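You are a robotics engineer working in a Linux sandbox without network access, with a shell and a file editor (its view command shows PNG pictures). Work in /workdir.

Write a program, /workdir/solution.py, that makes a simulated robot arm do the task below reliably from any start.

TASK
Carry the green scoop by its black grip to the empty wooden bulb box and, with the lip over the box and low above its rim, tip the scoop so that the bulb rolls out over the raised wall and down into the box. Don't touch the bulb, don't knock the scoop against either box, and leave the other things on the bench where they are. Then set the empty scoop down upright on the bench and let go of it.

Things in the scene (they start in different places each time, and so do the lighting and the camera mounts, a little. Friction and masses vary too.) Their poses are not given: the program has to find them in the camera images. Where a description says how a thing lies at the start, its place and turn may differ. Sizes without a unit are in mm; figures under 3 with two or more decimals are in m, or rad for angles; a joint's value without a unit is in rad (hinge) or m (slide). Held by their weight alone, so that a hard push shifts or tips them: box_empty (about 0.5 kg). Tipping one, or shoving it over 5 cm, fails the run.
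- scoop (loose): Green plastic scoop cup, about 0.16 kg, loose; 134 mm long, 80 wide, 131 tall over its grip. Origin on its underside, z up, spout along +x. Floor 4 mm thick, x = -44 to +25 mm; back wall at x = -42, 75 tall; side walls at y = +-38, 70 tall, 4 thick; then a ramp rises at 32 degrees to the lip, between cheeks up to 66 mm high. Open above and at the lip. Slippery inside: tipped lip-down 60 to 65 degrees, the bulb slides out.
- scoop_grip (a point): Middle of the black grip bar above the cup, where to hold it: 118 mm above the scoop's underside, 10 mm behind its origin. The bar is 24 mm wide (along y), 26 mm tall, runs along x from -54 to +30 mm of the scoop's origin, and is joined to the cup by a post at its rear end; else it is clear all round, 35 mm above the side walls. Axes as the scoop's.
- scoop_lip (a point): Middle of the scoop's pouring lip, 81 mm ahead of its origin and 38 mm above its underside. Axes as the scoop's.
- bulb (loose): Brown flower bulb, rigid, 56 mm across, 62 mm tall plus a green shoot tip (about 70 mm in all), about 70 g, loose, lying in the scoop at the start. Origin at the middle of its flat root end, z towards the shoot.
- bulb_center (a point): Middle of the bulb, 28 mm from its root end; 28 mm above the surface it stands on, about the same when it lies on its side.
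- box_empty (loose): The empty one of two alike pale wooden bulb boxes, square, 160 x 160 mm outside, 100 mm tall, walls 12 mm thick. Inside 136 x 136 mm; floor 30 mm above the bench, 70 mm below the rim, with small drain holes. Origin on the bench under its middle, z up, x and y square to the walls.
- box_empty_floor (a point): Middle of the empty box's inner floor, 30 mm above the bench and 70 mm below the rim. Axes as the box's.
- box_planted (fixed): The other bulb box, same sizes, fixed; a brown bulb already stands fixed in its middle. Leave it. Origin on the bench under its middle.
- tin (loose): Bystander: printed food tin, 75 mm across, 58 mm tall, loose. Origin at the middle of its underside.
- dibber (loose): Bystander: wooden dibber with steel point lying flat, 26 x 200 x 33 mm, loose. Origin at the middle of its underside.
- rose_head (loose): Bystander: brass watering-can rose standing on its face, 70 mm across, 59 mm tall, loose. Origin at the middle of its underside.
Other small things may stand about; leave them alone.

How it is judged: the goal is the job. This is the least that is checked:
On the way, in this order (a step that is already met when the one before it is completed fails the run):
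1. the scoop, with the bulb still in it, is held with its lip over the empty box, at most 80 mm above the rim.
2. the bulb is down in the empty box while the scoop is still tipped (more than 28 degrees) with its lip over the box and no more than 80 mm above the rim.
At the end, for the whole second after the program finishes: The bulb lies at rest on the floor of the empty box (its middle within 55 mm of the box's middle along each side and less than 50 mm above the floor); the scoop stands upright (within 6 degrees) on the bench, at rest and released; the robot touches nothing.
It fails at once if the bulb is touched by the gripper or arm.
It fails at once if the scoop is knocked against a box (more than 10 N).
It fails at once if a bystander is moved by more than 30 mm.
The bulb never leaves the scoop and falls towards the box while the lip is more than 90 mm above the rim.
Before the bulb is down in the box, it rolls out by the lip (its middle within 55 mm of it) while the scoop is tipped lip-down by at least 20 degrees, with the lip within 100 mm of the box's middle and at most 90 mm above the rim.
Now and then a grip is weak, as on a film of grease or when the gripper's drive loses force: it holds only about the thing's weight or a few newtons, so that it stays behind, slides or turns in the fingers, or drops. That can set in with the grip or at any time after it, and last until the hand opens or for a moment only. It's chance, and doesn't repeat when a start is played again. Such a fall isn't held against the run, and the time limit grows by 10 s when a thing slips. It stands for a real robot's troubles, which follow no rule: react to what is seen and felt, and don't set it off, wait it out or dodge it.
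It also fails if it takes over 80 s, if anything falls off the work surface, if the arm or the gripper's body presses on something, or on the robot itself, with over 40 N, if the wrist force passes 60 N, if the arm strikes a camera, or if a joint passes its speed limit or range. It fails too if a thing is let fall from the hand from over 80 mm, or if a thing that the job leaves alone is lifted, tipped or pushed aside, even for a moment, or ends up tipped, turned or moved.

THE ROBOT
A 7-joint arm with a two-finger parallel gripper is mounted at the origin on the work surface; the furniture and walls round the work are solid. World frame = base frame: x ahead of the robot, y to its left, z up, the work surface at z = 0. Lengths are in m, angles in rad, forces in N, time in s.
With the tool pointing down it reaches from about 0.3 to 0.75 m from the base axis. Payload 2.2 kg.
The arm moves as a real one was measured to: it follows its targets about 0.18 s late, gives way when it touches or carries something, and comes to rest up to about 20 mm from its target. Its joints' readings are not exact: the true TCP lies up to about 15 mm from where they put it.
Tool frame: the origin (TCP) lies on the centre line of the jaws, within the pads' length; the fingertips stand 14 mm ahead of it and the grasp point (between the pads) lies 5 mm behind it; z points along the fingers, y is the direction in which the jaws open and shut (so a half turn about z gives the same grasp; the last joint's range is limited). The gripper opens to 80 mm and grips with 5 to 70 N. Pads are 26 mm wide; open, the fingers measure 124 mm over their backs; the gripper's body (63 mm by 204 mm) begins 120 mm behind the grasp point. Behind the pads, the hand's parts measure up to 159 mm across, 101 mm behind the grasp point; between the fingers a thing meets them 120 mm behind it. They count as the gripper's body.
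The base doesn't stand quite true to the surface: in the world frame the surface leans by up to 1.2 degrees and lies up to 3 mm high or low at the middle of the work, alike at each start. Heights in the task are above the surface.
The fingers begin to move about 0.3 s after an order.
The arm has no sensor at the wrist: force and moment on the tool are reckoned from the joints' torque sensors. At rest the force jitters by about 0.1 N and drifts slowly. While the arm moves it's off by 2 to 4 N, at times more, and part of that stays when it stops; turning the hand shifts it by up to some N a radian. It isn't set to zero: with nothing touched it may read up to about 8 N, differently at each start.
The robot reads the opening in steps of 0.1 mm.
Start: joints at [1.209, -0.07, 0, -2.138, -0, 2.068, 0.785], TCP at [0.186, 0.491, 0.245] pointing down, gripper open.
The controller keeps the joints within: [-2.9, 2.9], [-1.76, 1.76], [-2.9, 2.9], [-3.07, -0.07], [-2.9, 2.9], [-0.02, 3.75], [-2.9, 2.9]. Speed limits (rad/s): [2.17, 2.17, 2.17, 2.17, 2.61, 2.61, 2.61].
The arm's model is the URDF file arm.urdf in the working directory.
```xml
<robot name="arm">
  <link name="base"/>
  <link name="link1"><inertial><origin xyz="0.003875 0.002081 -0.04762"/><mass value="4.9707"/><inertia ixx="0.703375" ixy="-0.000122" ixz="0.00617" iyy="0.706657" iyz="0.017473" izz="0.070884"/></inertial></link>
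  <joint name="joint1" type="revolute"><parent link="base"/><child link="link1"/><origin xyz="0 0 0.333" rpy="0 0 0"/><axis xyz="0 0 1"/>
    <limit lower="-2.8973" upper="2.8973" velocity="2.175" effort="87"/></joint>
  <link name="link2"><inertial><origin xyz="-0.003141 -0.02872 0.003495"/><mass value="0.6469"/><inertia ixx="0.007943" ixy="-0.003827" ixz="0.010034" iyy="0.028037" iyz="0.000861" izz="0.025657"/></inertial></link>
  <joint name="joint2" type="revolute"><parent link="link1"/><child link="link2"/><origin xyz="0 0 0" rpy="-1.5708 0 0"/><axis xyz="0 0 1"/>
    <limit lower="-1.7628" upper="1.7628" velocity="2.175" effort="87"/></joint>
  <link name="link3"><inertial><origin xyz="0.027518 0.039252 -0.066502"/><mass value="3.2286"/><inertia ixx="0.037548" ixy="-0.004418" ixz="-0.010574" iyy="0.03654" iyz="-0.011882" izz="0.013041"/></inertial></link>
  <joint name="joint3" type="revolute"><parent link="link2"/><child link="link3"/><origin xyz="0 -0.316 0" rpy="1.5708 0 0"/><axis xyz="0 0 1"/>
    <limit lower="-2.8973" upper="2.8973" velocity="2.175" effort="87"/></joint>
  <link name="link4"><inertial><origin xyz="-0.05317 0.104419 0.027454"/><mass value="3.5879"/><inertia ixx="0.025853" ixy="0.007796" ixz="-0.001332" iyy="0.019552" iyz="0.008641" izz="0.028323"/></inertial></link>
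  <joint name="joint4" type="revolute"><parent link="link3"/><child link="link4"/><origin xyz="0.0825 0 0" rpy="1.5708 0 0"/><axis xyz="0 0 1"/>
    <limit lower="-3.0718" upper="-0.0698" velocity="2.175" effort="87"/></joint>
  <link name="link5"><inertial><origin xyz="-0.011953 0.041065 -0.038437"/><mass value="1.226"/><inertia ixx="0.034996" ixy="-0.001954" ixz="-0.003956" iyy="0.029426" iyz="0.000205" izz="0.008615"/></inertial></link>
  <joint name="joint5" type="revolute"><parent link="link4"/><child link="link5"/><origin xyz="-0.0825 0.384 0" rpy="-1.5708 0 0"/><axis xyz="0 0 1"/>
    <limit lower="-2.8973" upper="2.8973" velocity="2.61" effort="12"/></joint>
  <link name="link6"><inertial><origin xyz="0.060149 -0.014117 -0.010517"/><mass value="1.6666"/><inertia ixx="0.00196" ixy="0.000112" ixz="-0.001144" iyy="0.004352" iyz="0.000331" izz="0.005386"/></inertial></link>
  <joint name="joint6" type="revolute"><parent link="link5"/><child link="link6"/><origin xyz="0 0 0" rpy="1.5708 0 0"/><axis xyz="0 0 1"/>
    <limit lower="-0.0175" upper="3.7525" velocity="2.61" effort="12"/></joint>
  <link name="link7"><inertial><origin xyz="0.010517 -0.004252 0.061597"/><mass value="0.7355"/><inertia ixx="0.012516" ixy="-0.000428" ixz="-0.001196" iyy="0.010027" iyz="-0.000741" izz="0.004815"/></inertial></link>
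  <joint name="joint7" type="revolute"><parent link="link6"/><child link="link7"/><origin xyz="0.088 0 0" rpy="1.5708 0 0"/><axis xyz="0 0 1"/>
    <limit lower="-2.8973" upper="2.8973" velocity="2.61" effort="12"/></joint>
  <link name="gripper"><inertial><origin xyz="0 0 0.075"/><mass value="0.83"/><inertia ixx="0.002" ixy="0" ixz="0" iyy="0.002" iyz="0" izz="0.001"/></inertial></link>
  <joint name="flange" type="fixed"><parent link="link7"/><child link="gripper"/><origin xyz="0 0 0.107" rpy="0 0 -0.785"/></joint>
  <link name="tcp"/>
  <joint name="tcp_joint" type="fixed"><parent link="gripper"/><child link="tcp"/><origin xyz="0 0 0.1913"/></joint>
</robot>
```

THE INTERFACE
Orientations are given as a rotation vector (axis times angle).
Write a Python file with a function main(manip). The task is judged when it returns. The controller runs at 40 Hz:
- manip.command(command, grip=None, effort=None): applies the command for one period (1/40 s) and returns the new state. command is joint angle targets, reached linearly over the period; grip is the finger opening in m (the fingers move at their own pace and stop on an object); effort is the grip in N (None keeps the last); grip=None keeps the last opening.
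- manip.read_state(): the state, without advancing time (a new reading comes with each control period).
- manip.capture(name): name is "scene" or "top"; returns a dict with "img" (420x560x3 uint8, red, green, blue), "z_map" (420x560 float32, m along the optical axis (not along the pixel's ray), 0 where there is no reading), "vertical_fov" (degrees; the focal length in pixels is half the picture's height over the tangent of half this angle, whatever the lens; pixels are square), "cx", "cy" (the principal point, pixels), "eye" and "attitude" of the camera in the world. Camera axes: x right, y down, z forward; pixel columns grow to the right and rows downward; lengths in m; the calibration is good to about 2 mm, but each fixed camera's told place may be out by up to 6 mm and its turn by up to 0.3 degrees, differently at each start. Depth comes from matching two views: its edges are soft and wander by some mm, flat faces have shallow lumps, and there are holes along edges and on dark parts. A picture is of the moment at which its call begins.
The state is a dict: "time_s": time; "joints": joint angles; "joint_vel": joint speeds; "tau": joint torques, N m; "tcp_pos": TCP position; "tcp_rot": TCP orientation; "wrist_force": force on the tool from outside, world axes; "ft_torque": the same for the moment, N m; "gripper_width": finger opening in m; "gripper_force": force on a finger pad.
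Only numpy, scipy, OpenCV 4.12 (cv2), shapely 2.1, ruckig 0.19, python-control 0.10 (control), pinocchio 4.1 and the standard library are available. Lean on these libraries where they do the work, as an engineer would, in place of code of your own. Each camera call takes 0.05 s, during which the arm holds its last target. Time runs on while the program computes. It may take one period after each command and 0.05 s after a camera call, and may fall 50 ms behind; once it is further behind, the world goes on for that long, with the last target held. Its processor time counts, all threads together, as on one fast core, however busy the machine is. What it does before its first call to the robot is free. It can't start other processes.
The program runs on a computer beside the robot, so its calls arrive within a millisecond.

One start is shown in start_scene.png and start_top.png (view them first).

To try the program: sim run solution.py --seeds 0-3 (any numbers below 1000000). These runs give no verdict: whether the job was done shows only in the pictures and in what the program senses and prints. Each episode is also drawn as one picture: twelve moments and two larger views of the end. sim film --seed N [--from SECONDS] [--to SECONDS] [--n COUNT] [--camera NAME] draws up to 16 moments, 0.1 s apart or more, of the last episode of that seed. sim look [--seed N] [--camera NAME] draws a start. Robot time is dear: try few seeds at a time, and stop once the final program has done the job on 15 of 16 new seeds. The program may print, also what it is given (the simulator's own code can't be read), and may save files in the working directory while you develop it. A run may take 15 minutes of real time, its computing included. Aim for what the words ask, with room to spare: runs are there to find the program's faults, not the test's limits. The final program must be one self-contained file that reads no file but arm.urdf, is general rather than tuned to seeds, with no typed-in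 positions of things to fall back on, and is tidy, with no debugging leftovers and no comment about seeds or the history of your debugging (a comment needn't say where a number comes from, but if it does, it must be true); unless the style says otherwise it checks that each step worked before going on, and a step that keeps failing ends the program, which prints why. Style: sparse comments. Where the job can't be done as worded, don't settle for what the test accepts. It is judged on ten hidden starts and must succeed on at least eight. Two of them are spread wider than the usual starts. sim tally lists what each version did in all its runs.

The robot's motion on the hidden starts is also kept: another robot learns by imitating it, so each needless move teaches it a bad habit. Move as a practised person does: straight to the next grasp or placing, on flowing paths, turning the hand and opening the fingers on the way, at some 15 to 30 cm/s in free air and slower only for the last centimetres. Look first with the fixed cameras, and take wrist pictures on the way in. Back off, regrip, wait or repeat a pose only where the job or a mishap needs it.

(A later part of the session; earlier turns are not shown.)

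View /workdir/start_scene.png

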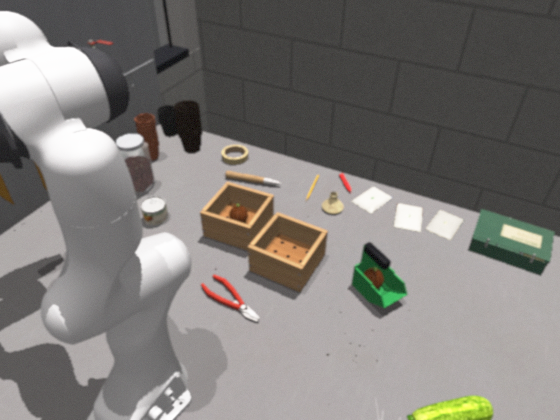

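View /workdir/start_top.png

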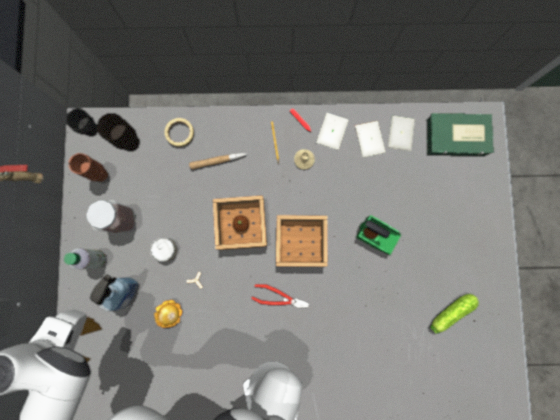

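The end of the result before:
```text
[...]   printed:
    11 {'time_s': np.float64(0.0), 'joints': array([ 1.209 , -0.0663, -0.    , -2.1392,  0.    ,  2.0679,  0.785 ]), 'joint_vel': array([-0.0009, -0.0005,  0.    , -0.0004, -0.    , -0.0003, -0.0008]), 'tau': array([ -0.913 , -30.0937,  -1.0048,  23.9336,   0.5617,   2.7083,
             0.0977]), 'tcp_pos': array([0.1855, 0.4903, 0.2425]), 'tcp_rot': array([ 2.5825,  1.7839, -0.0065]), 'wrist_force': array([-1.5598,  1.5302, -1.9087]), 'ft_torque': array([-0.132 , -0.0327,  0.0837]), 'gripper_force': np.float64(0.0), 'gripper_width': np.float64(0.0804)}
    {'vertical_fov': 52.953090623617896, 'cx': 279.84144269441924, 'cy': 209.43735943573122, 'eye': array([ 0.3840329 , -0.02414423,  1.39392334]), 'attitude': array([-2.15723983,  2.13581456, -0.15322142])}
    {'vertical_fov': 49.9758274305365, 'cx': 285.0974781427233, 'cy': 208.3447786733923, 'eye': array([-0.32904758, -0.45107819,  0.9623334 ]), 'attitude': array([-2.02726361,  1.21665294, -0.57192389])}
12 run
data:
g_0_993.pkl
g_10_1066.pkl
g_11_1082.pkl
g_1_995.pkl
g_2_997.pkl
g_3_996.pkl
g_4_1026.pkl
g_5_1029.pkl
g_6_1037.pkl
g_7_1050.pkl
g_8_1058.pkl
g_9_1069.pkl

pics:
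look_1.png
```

```bash
cd /workdir; python3 - <<'E'
import glob,os
m={2:0,0:1,3:2,1:3,4:4,5:5,6:6,7:7,8:8,10:9,9:10,11:11}
for f in glob.glob('data/g_*'):
    os.rename(f,'data/s%d.pkl'%m[int(f.split('_')[1])])
import pickle,cv2,numpy as np
for n,sl in (('top',np.s_[90:370,100:480]),('scene',np.s_[120:400,110:490])):
    ims=[cv2.resize(pickle.load(open('data/s%d.pkl'%i,'rb'))[n][0]['img'][sl][...,::-1],None,fx=1.3,fy=1.3,interpolation=cv2.INTER_CUBIC) for i in range(12)]
    cv2.imwrite('m_%s.png'%n,np.vstack([np.hstack(ims[i*4:i*4+4]) for i in range(3)]))
E
```

View /workdir/m_top.png

View /workdir/m_scene.png

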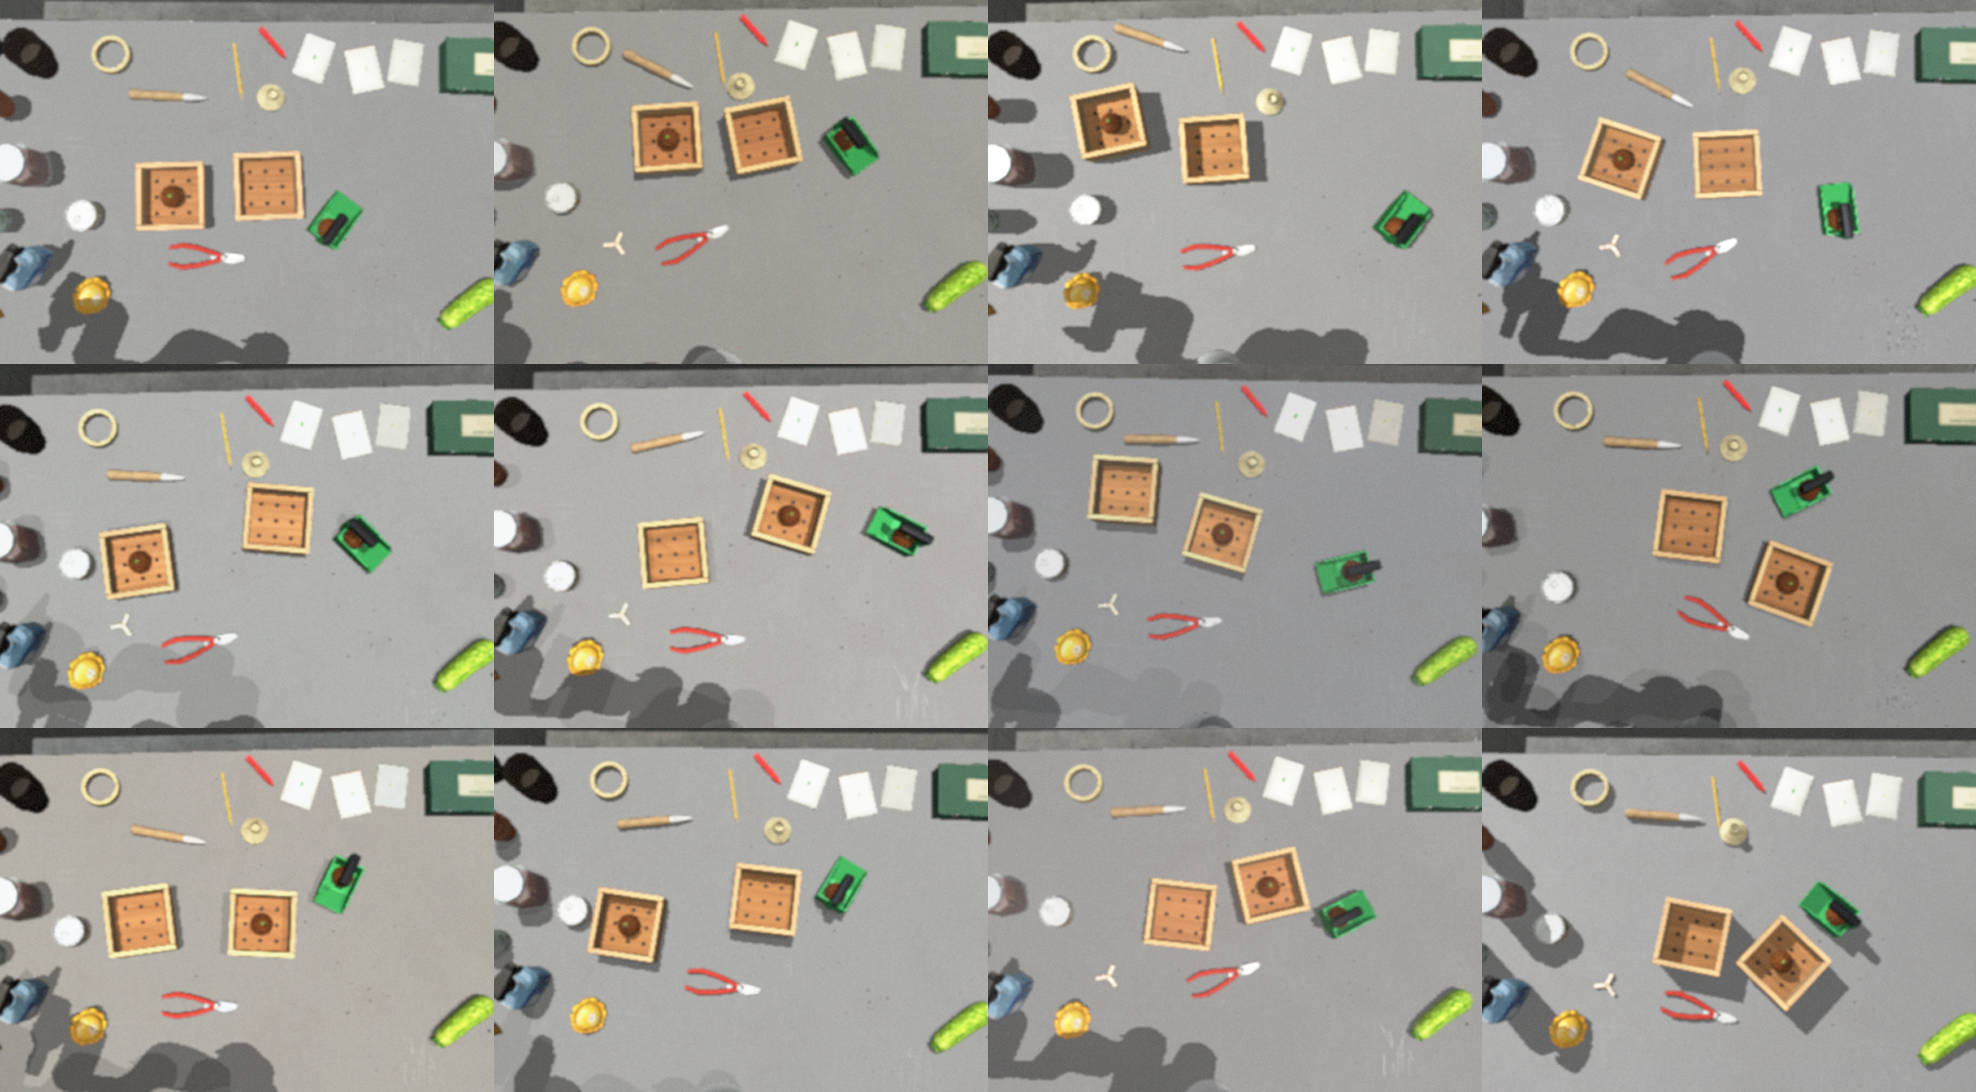

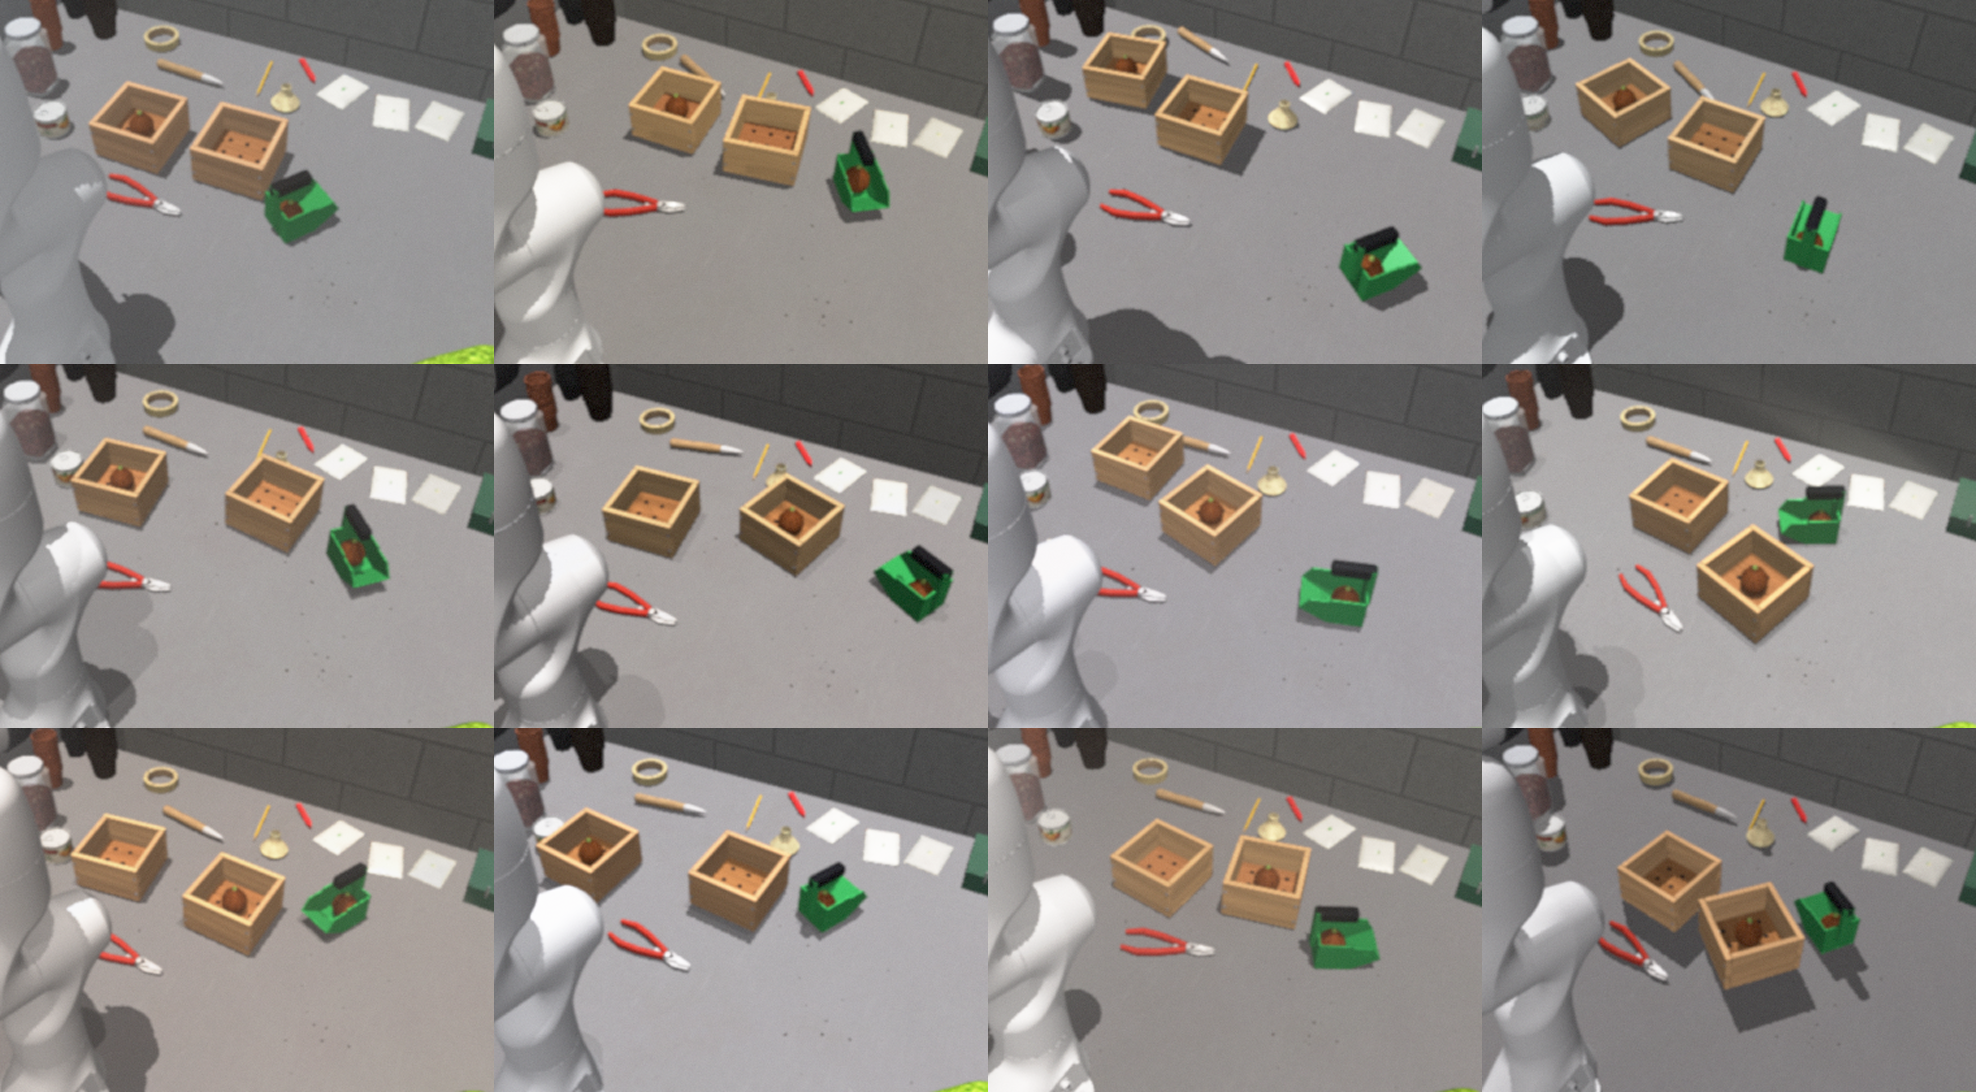

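```bash
cd /workdir; cat > v1.py <<'E'
import pickle,cv2,numpy as np,matplotlib; matplotlib.use('Agg'); import matplotlib.pyplot as plt
from scipy.spatial.transform import Rotation as Ro
def cloud(c):
    z=c['z_map'];f=210/np.tan(np.radians(c['vertical_fov'])/2)
    v,u=np.mgrid[:420,:560]
    P=np.dstack([(u-c['cx'])/f*z,(v-c['cy'])/f*z,z])
    return P@Ro.from_rotvec(c['attitude']).as_matrix().T+c['eye']
fig,ax=plt.subplots(4,4,figsize=(20,16))
for r,i in enumerate((0,7)):
  d=pickle.load(open('data/s%d.pkl'%i,'rb'))
  for k,n in enumerate(('top','scene')):
    c=d[n][0];P=cloud(c);h=np.where(c['z_map']>0,P[...,2],np.nan)
    sl=np.s_[150:320,200:430] if k==0 else np.s_[170:330,220:420]
    a=ax[2*r+k]
    a[0].imshow(c['img'][sl]);a[1].imshow(h[sl],vmin=-.01,vmax=.14,cmap='turbo')
    plt.colorbar(a[2].imshow(h,vmin=-.015,vmax=.015,cmap='RdBu'))
    h2=np.where(d[n][1]['z_map']>0,cloud(d[n][1])[...,2],np.nan)
    a[3].imshow((h-h2)[sl],vmin=-.01,vmax=.01,cmap='RdBu')
plt.tight_layout();plt.savefig('v.png',dpi=90)
E
python3 v1.py
```

View /workdir/v.png

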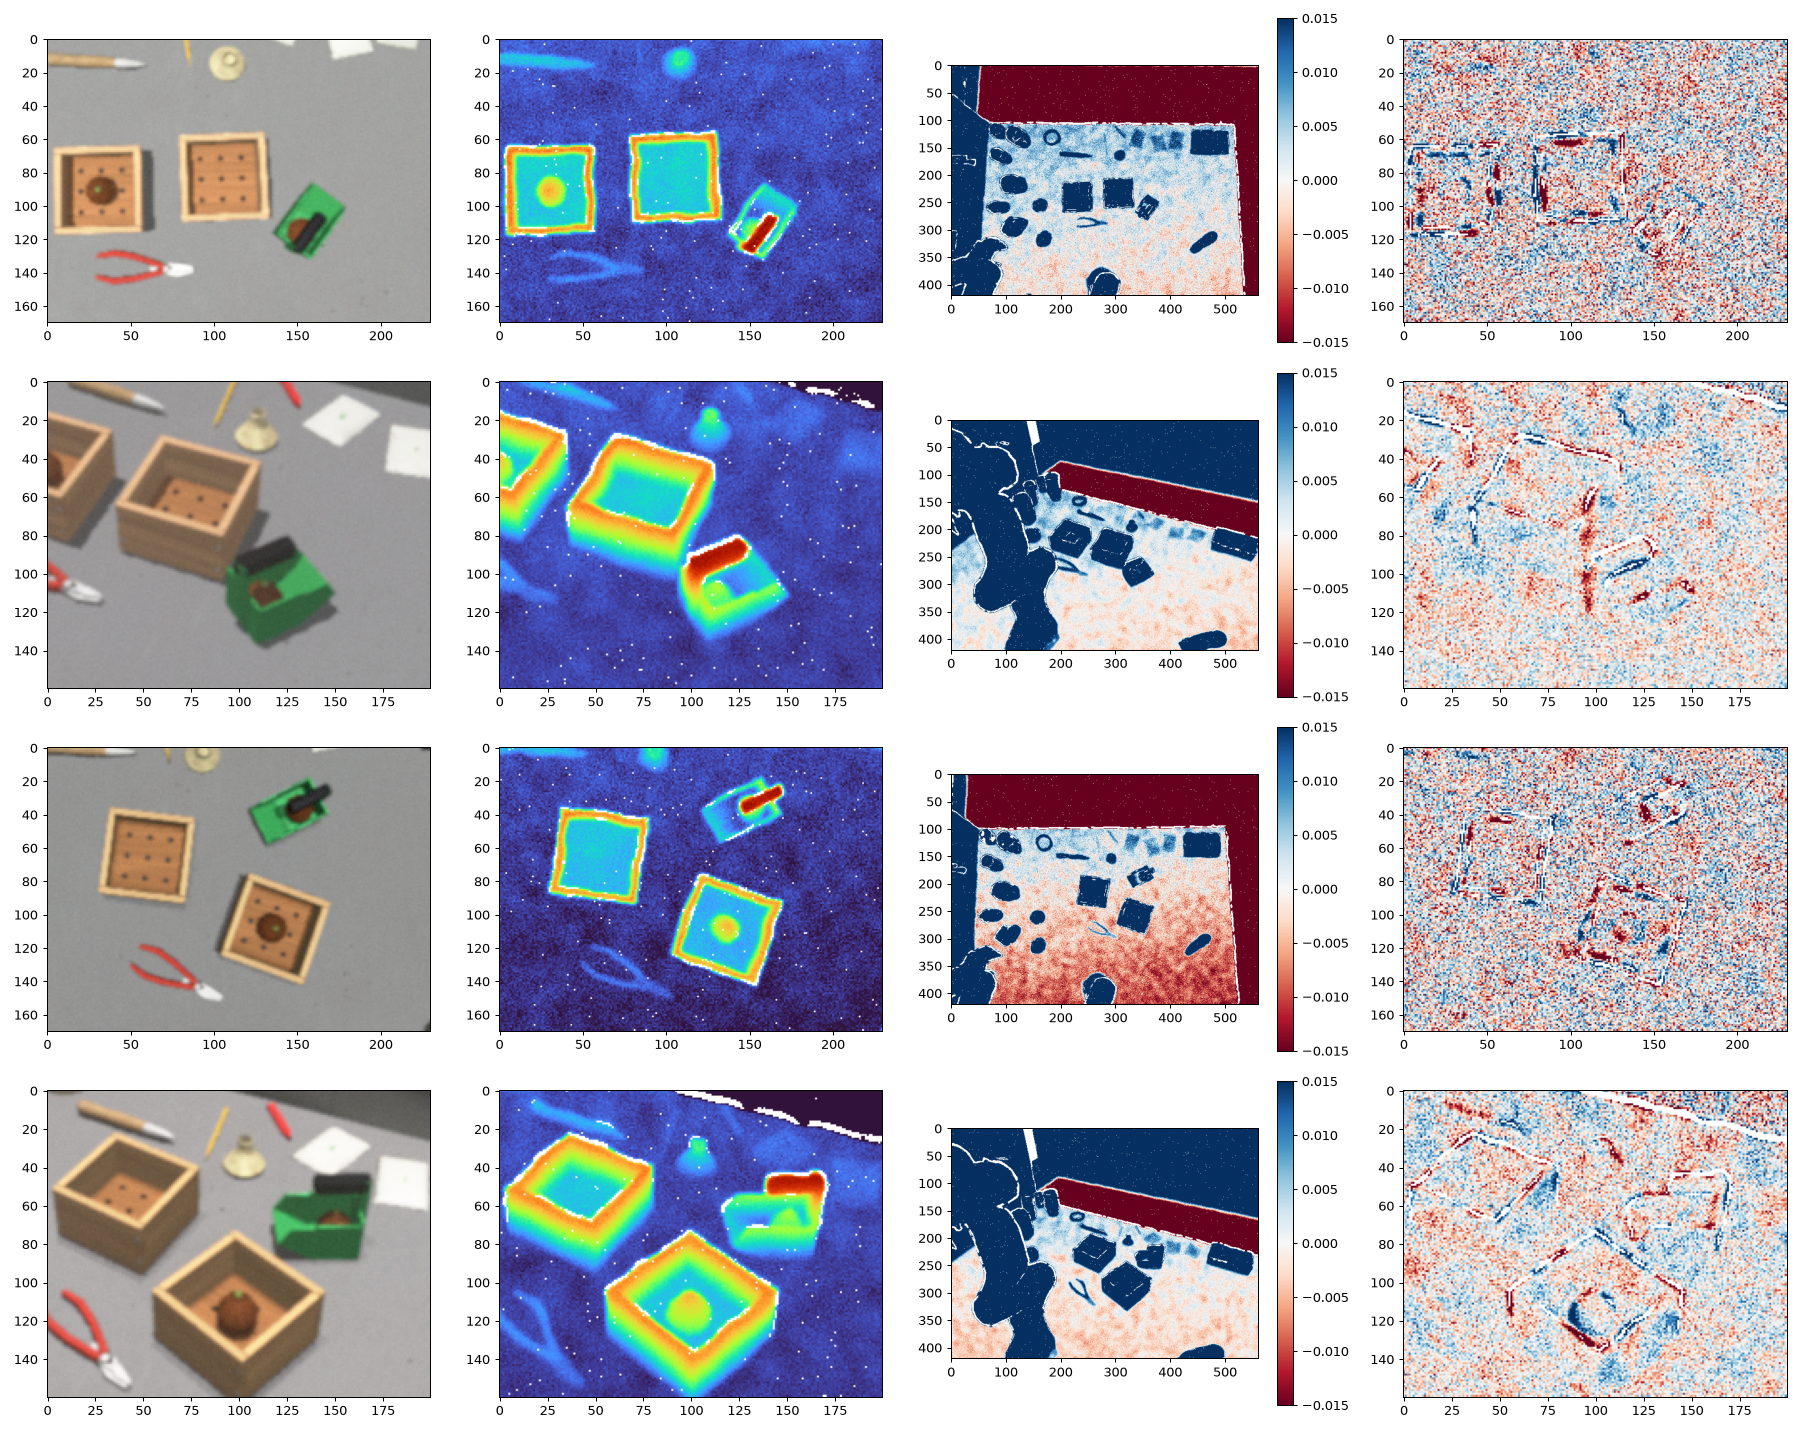

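```bash
cd /workdir; cat > per.py <<'E'
import cv2
import numpy as np
from scipy.spatial import cKDTree
from scipy.spatial.transform import Rotation
from shapely import contains_xy
from shapely.geometry import Polygon

cv2.setNumThreads(1)
UP = np.array([0.0, 0.0, 1.0])
RIM = 0.100
GRIP = np.array([-0.010, 0.0, 0.118])
LIP = np.array([0.081, 0.0, 0.038])

def rot(v):
    return cv2.Rodrigues(np.asarray(v, float))[0]

def pose(p=(0, 0, 0), yaw=0.0, pitch=0.0):
    T = np.eye(4)
    T[:3, :3] = rot([0, 0, yaw]) @ rot([0, pitch, 0])
    T[:3, 3] = p
    return T

def apply(T, p):
    return p @ T[:3, :3].T + T[:3, 3]

inv = np.linalg.inv

def yaw_of(T):
    return np.arctan2(-T[0, 1], T[1, 1])

def prism(outline, y0, y1, step=3.0):
    """Surface points and normals of an x-z outline (mm, anticlockwise) drawn out along y."""
    o = np.array(outline, float)
    def span(a, b):
        n = max(1, round(abs(b - a) / step))
        return a + (b - a) * (np.arange(n) + 0.5) / n
    rows = []
    for a, b in zip(o, np.roll(o, -1, 0)):
        length = np.linalg.norm(b - a)
        d = (b - a) / length
        rows += [(*(a + s * d), y, d[1], -d[0], 0) for s in span(0, length) for y in span(y0, y1)]
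    x, z = np.meshgrid(span(o[:, 0].min(), o[:, 0].max()), span(o[:, 1].min(), o[:, 1].max()))
    inside = contains_xy(Polygon(o), x, z)
    for y, n in ((y0, -1), (y1, 1)):
        rows += [(a, b, y, 0, 0, n) for a, b in zip(x[inside], z[inside])]
    return np.array(rows)[:, [0, 2, 1, 3, 5, 4]] * [1e-3, 1e-3, 1e-3, 1, 1, 1]

def block(x0, x1, y0, y1, z0, z1, step=3.0):
    return prism([(x0, z0), (x1, z0), (x1, z1), (x0, z1)], y0, y1, step)

SIDE = [(-44, 0), (27, 0), (83, 35), (66, 66), (25, 70), (-44, 70)]
CUP = np.vstack([prism(SIDE, -40, -36), prism(SIDE, 36, 40), block(-44, -40, -36, 36, 0, 75),
                 prism([(-40, 0), (27, 0), (83, 35), (81, 38), (25, 4), (-40, 4)], -36, 36),
                 block(-54, -44, -10, 10, 40, 105)])
BAR = block(-54, 30, -12, 12, 105, 131)
BOX = np.vstack([block(-80, 80, -80, -68, 0, 100, 5), block(-80, 80, 68, 80, 0, 100, 5),
                 block(-80, -68, -68, 68, 0, 100, 5), block(68, 80, -68, 68, 0, 100, 5)])

class View:
    def __init__(self, shot, fix=np.eye(4)):
        z = shot["z_map"]
        self.f = z.shape[0] / 2 / np.tan(np.radians(shot["vertical_fov"]) / 2)
        T = pose(shot["eye"]); T[:3, :3] = rot(shot["attitude"])
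        self.T = fix @ T
        self.eye = self.T[:3, 3]
        v, u = np.indices(z.shape, np.float32)
        rays = np.dstack([(u - shot["cx"]) / self.f * z, (v - shot["cy"]) / self.f * z, z]).astype(np.float32)
        self.xyz = cv2.transform(rays, self.T[:3])
        self.valid = z > 0
        k = np.ones((3, 3), np.uint8)
        self.smooth = self.valid & (cv2.dilate(z, k) - cv2.erode(np.where(self.valid, z, 9).astype(np.float32), k) < 0.035)
        self.img = shot["img"]
        h, s, v = cv2.split(cv2.cvtColor(shot["img"], cv2.COLOR_RGB2HSV))
        self.hsv = h, s, v
        self.green = (h > 55) & (h < 82) & (s > 125) & (v > 35)
        self.black = (v < 70) & (s < 110)
        self.wood = (h > 5) & (h < 28) & (s > 60)

def bench_frame(view):
    p = view.xyz[::3, ::3][(view.smooth & (view.hsv[1] < 45))[::3, ::3]].astype(float)
    p = p[(abs(p[:, 0] - 0.5) < 0.3) & (abs(p[:, 1]) < 0.5) & (abs(p[:, 2]) < 0.04)]
    A = np.c_[p[:, :2], np.ones(len(p))]
    keep = np.ones(len(p), bool)
    for tol in (0.012, 0.008, 0.006, 0.006):
        c = np.linalg.lstsq(A[keep], p[keep, 2], rcond=None)[0]
        keep = abs(A @ c - p[:, 2]) < tol
    T = pose([0, 0, c[2]])
    T[:3, :3] = rot([c[1], -c[0], 0])
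    return T

def fit(parts, T, free=range(6), rounds=12, reach=0.03):
    """Robust point-to-plane ICP; parts are (model, seen points, eye). Returns pose and share explained."""
    T, free = T.copy(), list(free)
    sets = []
    for model, seen, eye in parts:
        if len(seen):
            m = model[np.einsum("ij,ij->i", apply(inv(T), eye) - model[:, :3], model[:, 3:]) > -0.1]
            sets.append((m, cKDTree(m[:, :3], balanced_tree=False), seen))
    seen = np.vstack([s[2] for s in sets])
    mid = seen.mean(0)
    for scale in np.geomspace(reach, 0.005, rounds):
        back = inv(T)
        near = np.vstack([m[tree.query(apply(back, p))[1]] for m, tree, p in sets])
        q, n = apply(T, near[:, :3]), near[:, 3:] @ T[:3, :3].T
        d = seen - q
        dist = np.linalg.norm(d, axis=1)
        n = np.where(dist[:, None] > 0.005, d / dist[:, None].clip(1e-9), n)
        J = np.c_[n, np.cross(q - mid, n)][:, free]
        w = 1 / (1 + (dist / scale) ** 2) ** 2
        x = np.zeros(6)
        damp = np.diag([1, 1, 1, 1e-3, 1e-3, 1e-3])[np.ix_(free, free)] * 0.3
        x[free] = np.linalg.solve(J.T * w @ J + damp, J.T @ (w * np.einsum("ij,ij->i", d, n)))
        R = rot(x[3:])
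        T[:3, :3], T[:3, 3] = R @ T[:3, :3], R @ (T[:3, 3] - mid) + mid + x[:3]
    return T, np.mean(dist < 0.006)

def thin(p, n):
    return p[:: len(p) // n + 1].astype(float)

CELL, ORIGIN, GRID = 0.005, np.array([0.0, -0.7]), (190, 280)

def to_grid(p):
    ij = np.round((p[:, :2] - ORIGIN) / CELL).astype(int)
    g = np.zeros(GRID, np.float32)
    np.add.at(g, tuple(ij[((ij >= 0) & (ij < GRID)).all(1)].T), 1)
    return g

def find_boxes(top):
    z = top.xyz[..., 2]
    rims = np.minimum(to_grid(top.xyz[top.valid & top.wood & (z > 0.075) & (z < 0.115)]), 1)
    x, y = np.mgrid[-24:25, -24:25] * CELL
    yaws = np.radians(np.arange(0, 90, 6))
    scores = []
    for a in yaws:
        r = np.maximum(abs(x * np.cos(a) + y * np.sin(a)), abs(y * np.cos(a) - x * np.sin(a)))
        ring = (abs(r - 0.074) < 0.007).astype(np.float32)
        scores.append(cv2.filter2D(rims, -1, ring / ring.sum()))
    scores = np.array(scores)
    boxes = []
    for _ in range(2):
        k, i, j = np.unravel_index(scores.argmax(), scores.shape)
        boxes.append((pose([*(ORIGIN + CELL * np.array([i, j])), 0], yaws[k]), scores[k, i, j]))
        scores[:, max(i - 20, 0):i + 21, max(j - 20, 0):j + 21] = 0
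    return boxes

def fit_box(view, T):
    p = view.xyz[view.valid & view.wood]
    l = apply(inv(T), p)
    r = abs(l[:, :2]).max(1)
    return fit([(BOX, thin(p[(r > 0.05) & (r < 0.1) & (l[:, 2] > 0.045)], 600), view.eye)], T, (0, 1, 5), 8, 0.015)

def scoop_parts(views, T, n=350):
    parts = []
    for v in views:
        p = v.xyz[v.green & v.smooth]
        parts.append((CUP, thin(p[np.linalg.norm(p - apply(T, np.array([.01, 0, .04])), axis=1) < 0.12], n), v.eye))
        p = v.xyz[v.black & v.smooth]
        parts.append((BAR, thin(p[(abs(apply(inv(T), p) - GRIP) < [0.065, 0.03, 0.028]).all(1)], n // 3), v.eye))
    return parts
E
cat > t1.py <<'E'
from per import *
import pickle,time,matplotlib; matplotlib.use('Agg'); import matplotlib.pyplot as plt
np.set_printoptions(precision=1,suppress=True,linewidth=170)
G=[];K=[]
for i in range(12):
    d=pickle.load(open('data/s%d.pkl'%i,'rb'));t0=time.time()
    B={n:bench_frame(View(d[n][0])) for n in('top','scene')}
    V={n:View(d[n][0],inv(B[n])) for n in B}
    print(i,[ (np.degrees(b[:2,2]), round(1e3*apply(b,np.array([.5,0,0]))[2],1)) for b in B.values()])
    for T,s in find_boxes(V['top']):
        a,qa=fit_box(V['top'],T);b,qb=fit_box(V['scene'],a)
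        print('  box',round(float(s),2),a[:2,3]*1e3,(b-a)[:2,3]*1e3,np.degrees([yaw_of(a),yaw_of(b)]),round(qa,2),round(qb,2))
    v=V['top'];p=v.xyz[v.green&v.valid&(v.xyz[...,2]>.01)&(v.xyz[...,2]<.14)]
    g=cv2.blur(to_grid(p),(21,21));c=ORIGIN+CELL*np.array(np.unravel_index(g.argmax(),g.shape))
    r=[]
    for a in np.arange(8)*np.pi/4:
        T=pose([*c,0],a)@pose([-.02,0,0]); r.append(fit(scoop_parts(V.values(),T,100),T,(0,1,5),8))
    r.sort(key=lambda x:-x[1]);T=r[0][0]
    o=[]
    for n in V:
        for k in range(3):
            v=View(d[n][k],inv(B[n]))
            S,q=fit(scoop_parts([v],T),T,(0,1,5));o.append([*S[:2,3]*1e3,np.degrees(yaw_of(S)),q*100])
            P=scoop_parts([v],S,9999);G.append(apply(inv(S),P[0][1]));K.append(apply(inv(S),P[1][1]))
    o=np.array(o);print('  scoop',np.array([x[1]*100 for x in r]),o[0],'\n',(o[1:]-o[0]).ravel(),time.time()-t0)
G=np.vstack(G)*1e3;K=np.vstack(K)*1e3
fig,ax=plt.subplots(2,3,figsize=(20,13));ax=ax.ravel()
for a,(i,j),m in zip(ax,((0,2),(0,2),(0,1),(1,2),(0,2),(1,2)),(abs(G[:,1])>32,abs(G[:,1])<25,G[:,2]>-9,G[:,0]<20,abs(G[:,1])<8,G[:,0]>30)):
    a.plot(G[m,i],G[m,j],'g.',ms=1);a.plot(K[:,i],K[:,j],'k.',ms=1);a.set_aspect('equal');a.grid()
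plt.tight_layout();plt.savefig('v.png',dpi=90)
E
python3 t1.py
```

View /workdir/v.png

```text
0 [(array([-0.4, -0.1]), np.float64(2.5)), (array([-0.4, -0.3]), np.float64(2.1))]
  box 0.86 [502.7 -91.4] [-7.7 -2.5] [1.9 1.9] 0.88 0.91
  box 0.78 [477.7 143.6] [-6.6 -4.9] [2.2 0.6] 0.89 0.91
  scoop [92.7 90.8 82.9 61.2 51.5 51.2 48.5 38.5] [ 402.5 -248.7  -33.8   89.5] 
 [ 0.8  0.3 -0.   2.6  1.1 -1.1 -1.3  2.5 -3.2 -1.4 -1.1  3.6 -1.2 -1.8 -1.6  5.4 -2.1 -2.7 -1.1  2.4] 1.2787957191467285
1 [(array([-0.5, -0.3]), np.float64(1.4)), (array([-0.7, -0.2]), np.float64(-0.5))]
  box 0.82 [589.9 120.1] [ 5.  -7.5] [3.8 3.3] 0.8 0.88
  box 0.79 [ 589.7 -114.8] [ 6.5 -3.9] [10.7 10.4] 0.89 0.89
  scoop [86.1 82.7 65.5 60.3 58.3 51.  49.4 47. ] [ 579.7 -326.7 -146.1   84.3] 
 [-1.5 -0.6  0.9  1.7 -2.7 -1.2  0.3  2.7  4.2 -8.8  1.   8.6  4.5 -8.9  0.9  9.2  4.5 -9.1  0.9  9.5] 0.7011473178863525
2 [(array([-0.6, -0.1]), np.float64(5.2)), (array([-0.6, -0.3]), np.float64(-2.3))]
  box 0.9 [651.7 257.6] [-4.3  2.5] [11.3 11.7] 0.79 0.89
  box 0.86 [576.5  -1.2] [-6.   4.6] [2.7 2.9] 0.85 0.9
  scoop [86.7 85.5 77.9 61.6 49.4 48.6 33.5 33.5] [ 374.4 -459.8  -40.6   84.9] 
 [ 0.7 -1.5 -1.2 -2.5 -0.2  0.4 -0.7  6.2 -3.6  5.6  0.5  7.8 -3.   4.6  0.6  5.7 -2.4  5.1  0.1  5.7] 0.6935067176818848
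3 [(array([-0.4,  0.2]), np.float64(0.8)), (array([-0.6,  0.1]), np.float64(1.1))]
  box 0.88 [552.6 210. ] [-2.7  3.1] [69.3 70.4] 0.83 0.88
  box 0.82 [535.5 -51.1] [-3.2  3.7] [2. 1.] 0.95 0.88
  scoop [82.5 77.2 65.1 51.8 43.2 40.4 35.  30.8] [ 401.1 -329.1    6.9   88.9] 
 [ 0.1  0.6 -0.8  0.6 -1.7 -0.1  0.2 -1.6  3.4  4.2 -2.  -0.3  3.6  4.5 -1.7  2.9  2.9  6.4 -1.1  0.7] 0.6356751918792725
4 [(array([-0.4, -0. ]), np.float64(-6.6)), (array([-0.4,  0. ]), np.float64(0.4))]
  box 0.88 [487.6 204. ] [-2.1 -4. ] [6.3 7.7] 0.86 0.89
  box 0.82 [ 578.6 -139.8] [1.3 0.6] [84.3 83.3] 0.8 0.9
  scoop [93.7 92.2 92.1 65.  54.  52.9 47.6 42.9] [ 528.9 -338.8 -137.1   88.8] 
 [-1.   0.2  1.  -0.6 -1.9 -0.1 -0.  -2.4  1.3 -3.   0.4  5.8  3.9 -0.3 -0.4  4.2  3.  -1.2 -0.2  8.9] 0.6842598915100098
5 [(array([-0.4, -0.1]), np.float64(-4.4)), (array([-0.5,  0. ]), np.float64(1.5))]
  box 0.85 [ 576.3 -184.2] [0.1 2.1] [72.9 72.6] 0.82 0.9
  box 0.81 [486.  112.2] [-0.6 -4.2] [5. 4.] 0.89 0.91
  scoop [95.9 94.7 67.6 67.1 54.9 47.4 45.5 44.4] [ 525.1 -466.6   62.7   93.7] 
 [-1.5 -0.5 -1.8 -3.3 -0.8 -0.5 -0.8 -4.2  1.2  1.2 -2.6 -2.5  1.7  0.5 -3.3  1.1  1.3  0.7 -1.7 -1.1] 0.7545685768127441
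6 [(array([-0.6,  0.1]), np.float64(3.6)), (array([-0.6, -0.1]), np.float64(5.4))]
  box 0.82 [622.9 212.8] [0.4 2. ] [86.3 86.5] 0.78 0.89
  box 0.73 [521.1 -33.2] [-1.1  1.9] [76.  75.1] 0.89 0.88
  scoop [93.3 90.  68.8 67.7 64.  50.2 47.2 46.9] [ 439.6 -360.2  105.    91.6] 
 [-5.4 -0.7 -1.9  0.7 -4.6 -2.3 -2.3 -1.3 -1.3  4.7  0.6  4.3 -0.6  5.6  1.5  3.3 -1.4  5.8  0.3  4.5] 0.6576387882232666
7 [(array([-0.7, -0.1]), np.float64(-1.7)), (array([-0.4, -0.2]), np.float64(0.6))]
  box 0.83 [ 396.9 -221.1] [-7.4  0.6] [69.5 68.2] 0.84 0.9
  box 0.77 [538.1  18. ] [-8.5 -5.1] [81.8 82.6] 0.86 0.9
  scoop [88.5 86.2 67.6 66.7 65.1 55.8 48.  43.1] [ 631.  -274.2  115.7   91.9] 
 [-2.1  1.   0.  -0.3 -1.2  0.6 -0.4 -0.4 -9.3 -2.2 -0.9 -4.1 -7.5 -4.1 -2.   3.5 -9.4 -1.3 -2.2  2.8] 0.6291251182556152
8 [(array([-0.4, -0. ]), np.float64(0.9)), (array([-0.8,  0.1]), np.float64(1.3))]
  box 0.61 [ 467.8 -101.2] [8.2 2. ] [84.9 86.1] 0.91 0.92
  box 0.58 [484.1 200.6] [ 5.5 -4.8] [6.9 7.6] 0.85 0.9
  scoop [89.5 85.2 80.4 66.1 62.8 59.  51.6 45.5] [ 574.1 -306.2  150.5   89.5] 
 [ 2.4 -1.3  0.1 -2.1 -0.2  0.6  1.4 -1.8 12.7  1.9 -0.   4.5 11.2  3.1  0.4  7.  13.   2.1  0.9  5.9] 0.6196506023406982
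9 [(array([-0.5,  0. ]), np.float64(1.4)), (array([-0.7, -0.2]), np.float64(7.3))]
  box 0.81 [464.7 240. ] [-14.4  -2.6] [81.5 81.5] 0.81 0.89
  box 0.77 [528.3 -99.5] [-12.5   0. ] [83.3 83.3] 0.9 0.87
  scoop [82.  81.9 62.6 59.4 54.1 47.6 46.3 41.6] [ 556.6 -288.2  -32.6   87.7] 
 [  2.5  -0.2   0.2  -6.2   1.7   0.2   1.7  -3.   -9.8   1.9   2.1   5.3  -9.6   2.8   2.5   3.  -10.5   2.5   1.    6.8] 0.676760196685791
10 [(array([-0.5, -0.3]), np.float64(-2.6)), (array([-0.6, -0.1]), np.float64(6.2))]
  box 0.87 [ 551.4 -162.1] [-2.  -1.2] [11.1 11.2] 0.89 0.91
  box 0.74 [486.8  61.6] [-2.7 -5.4] [81.9 82.2] 0.89 0.91
  scoop [89.8 86.7 73.3 73.1 60.3 46.9 45.7 43.1] [ 463.4 -344.5  -60.3   86.3] 
 [ 0.6 -0.1 -2.  -4.3  1.3  1.6 -2.3  3.6  4.7 -2.7 -2.8  7.2  5.  -3.1 -3.5  9.   6.7 -6.5 -3.3  9.4] 0.6234555244445801
11 [(array([-0.3, -0. ]), np.float64(-1.2)), (array([-0.3,  0. ]), np.float64(-1.8))]
  box 0.89 [ 389.2 -183.3] [ 0.5 -0.1] [45.9 46.9] 0.89 0.89
  box 0.77 [447.6  35. ] [ 0.5 -3.9] [79.  79.2] 0.86 0.89
  scoop [93.9 92.2 65.5 62.2 57.6 50.2 47.  43.6] [ 508.5 -315.4   51.    89.4] 
 [ 0.1  0.7 -0.2  0.3  0.6  0.6  0.7 -0.3  3.   2.2 -1.4  3.7  3.3  2.3 -1.7  3.1  3.2  2.  -1.4  2.4] 0.6662218570709229
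```

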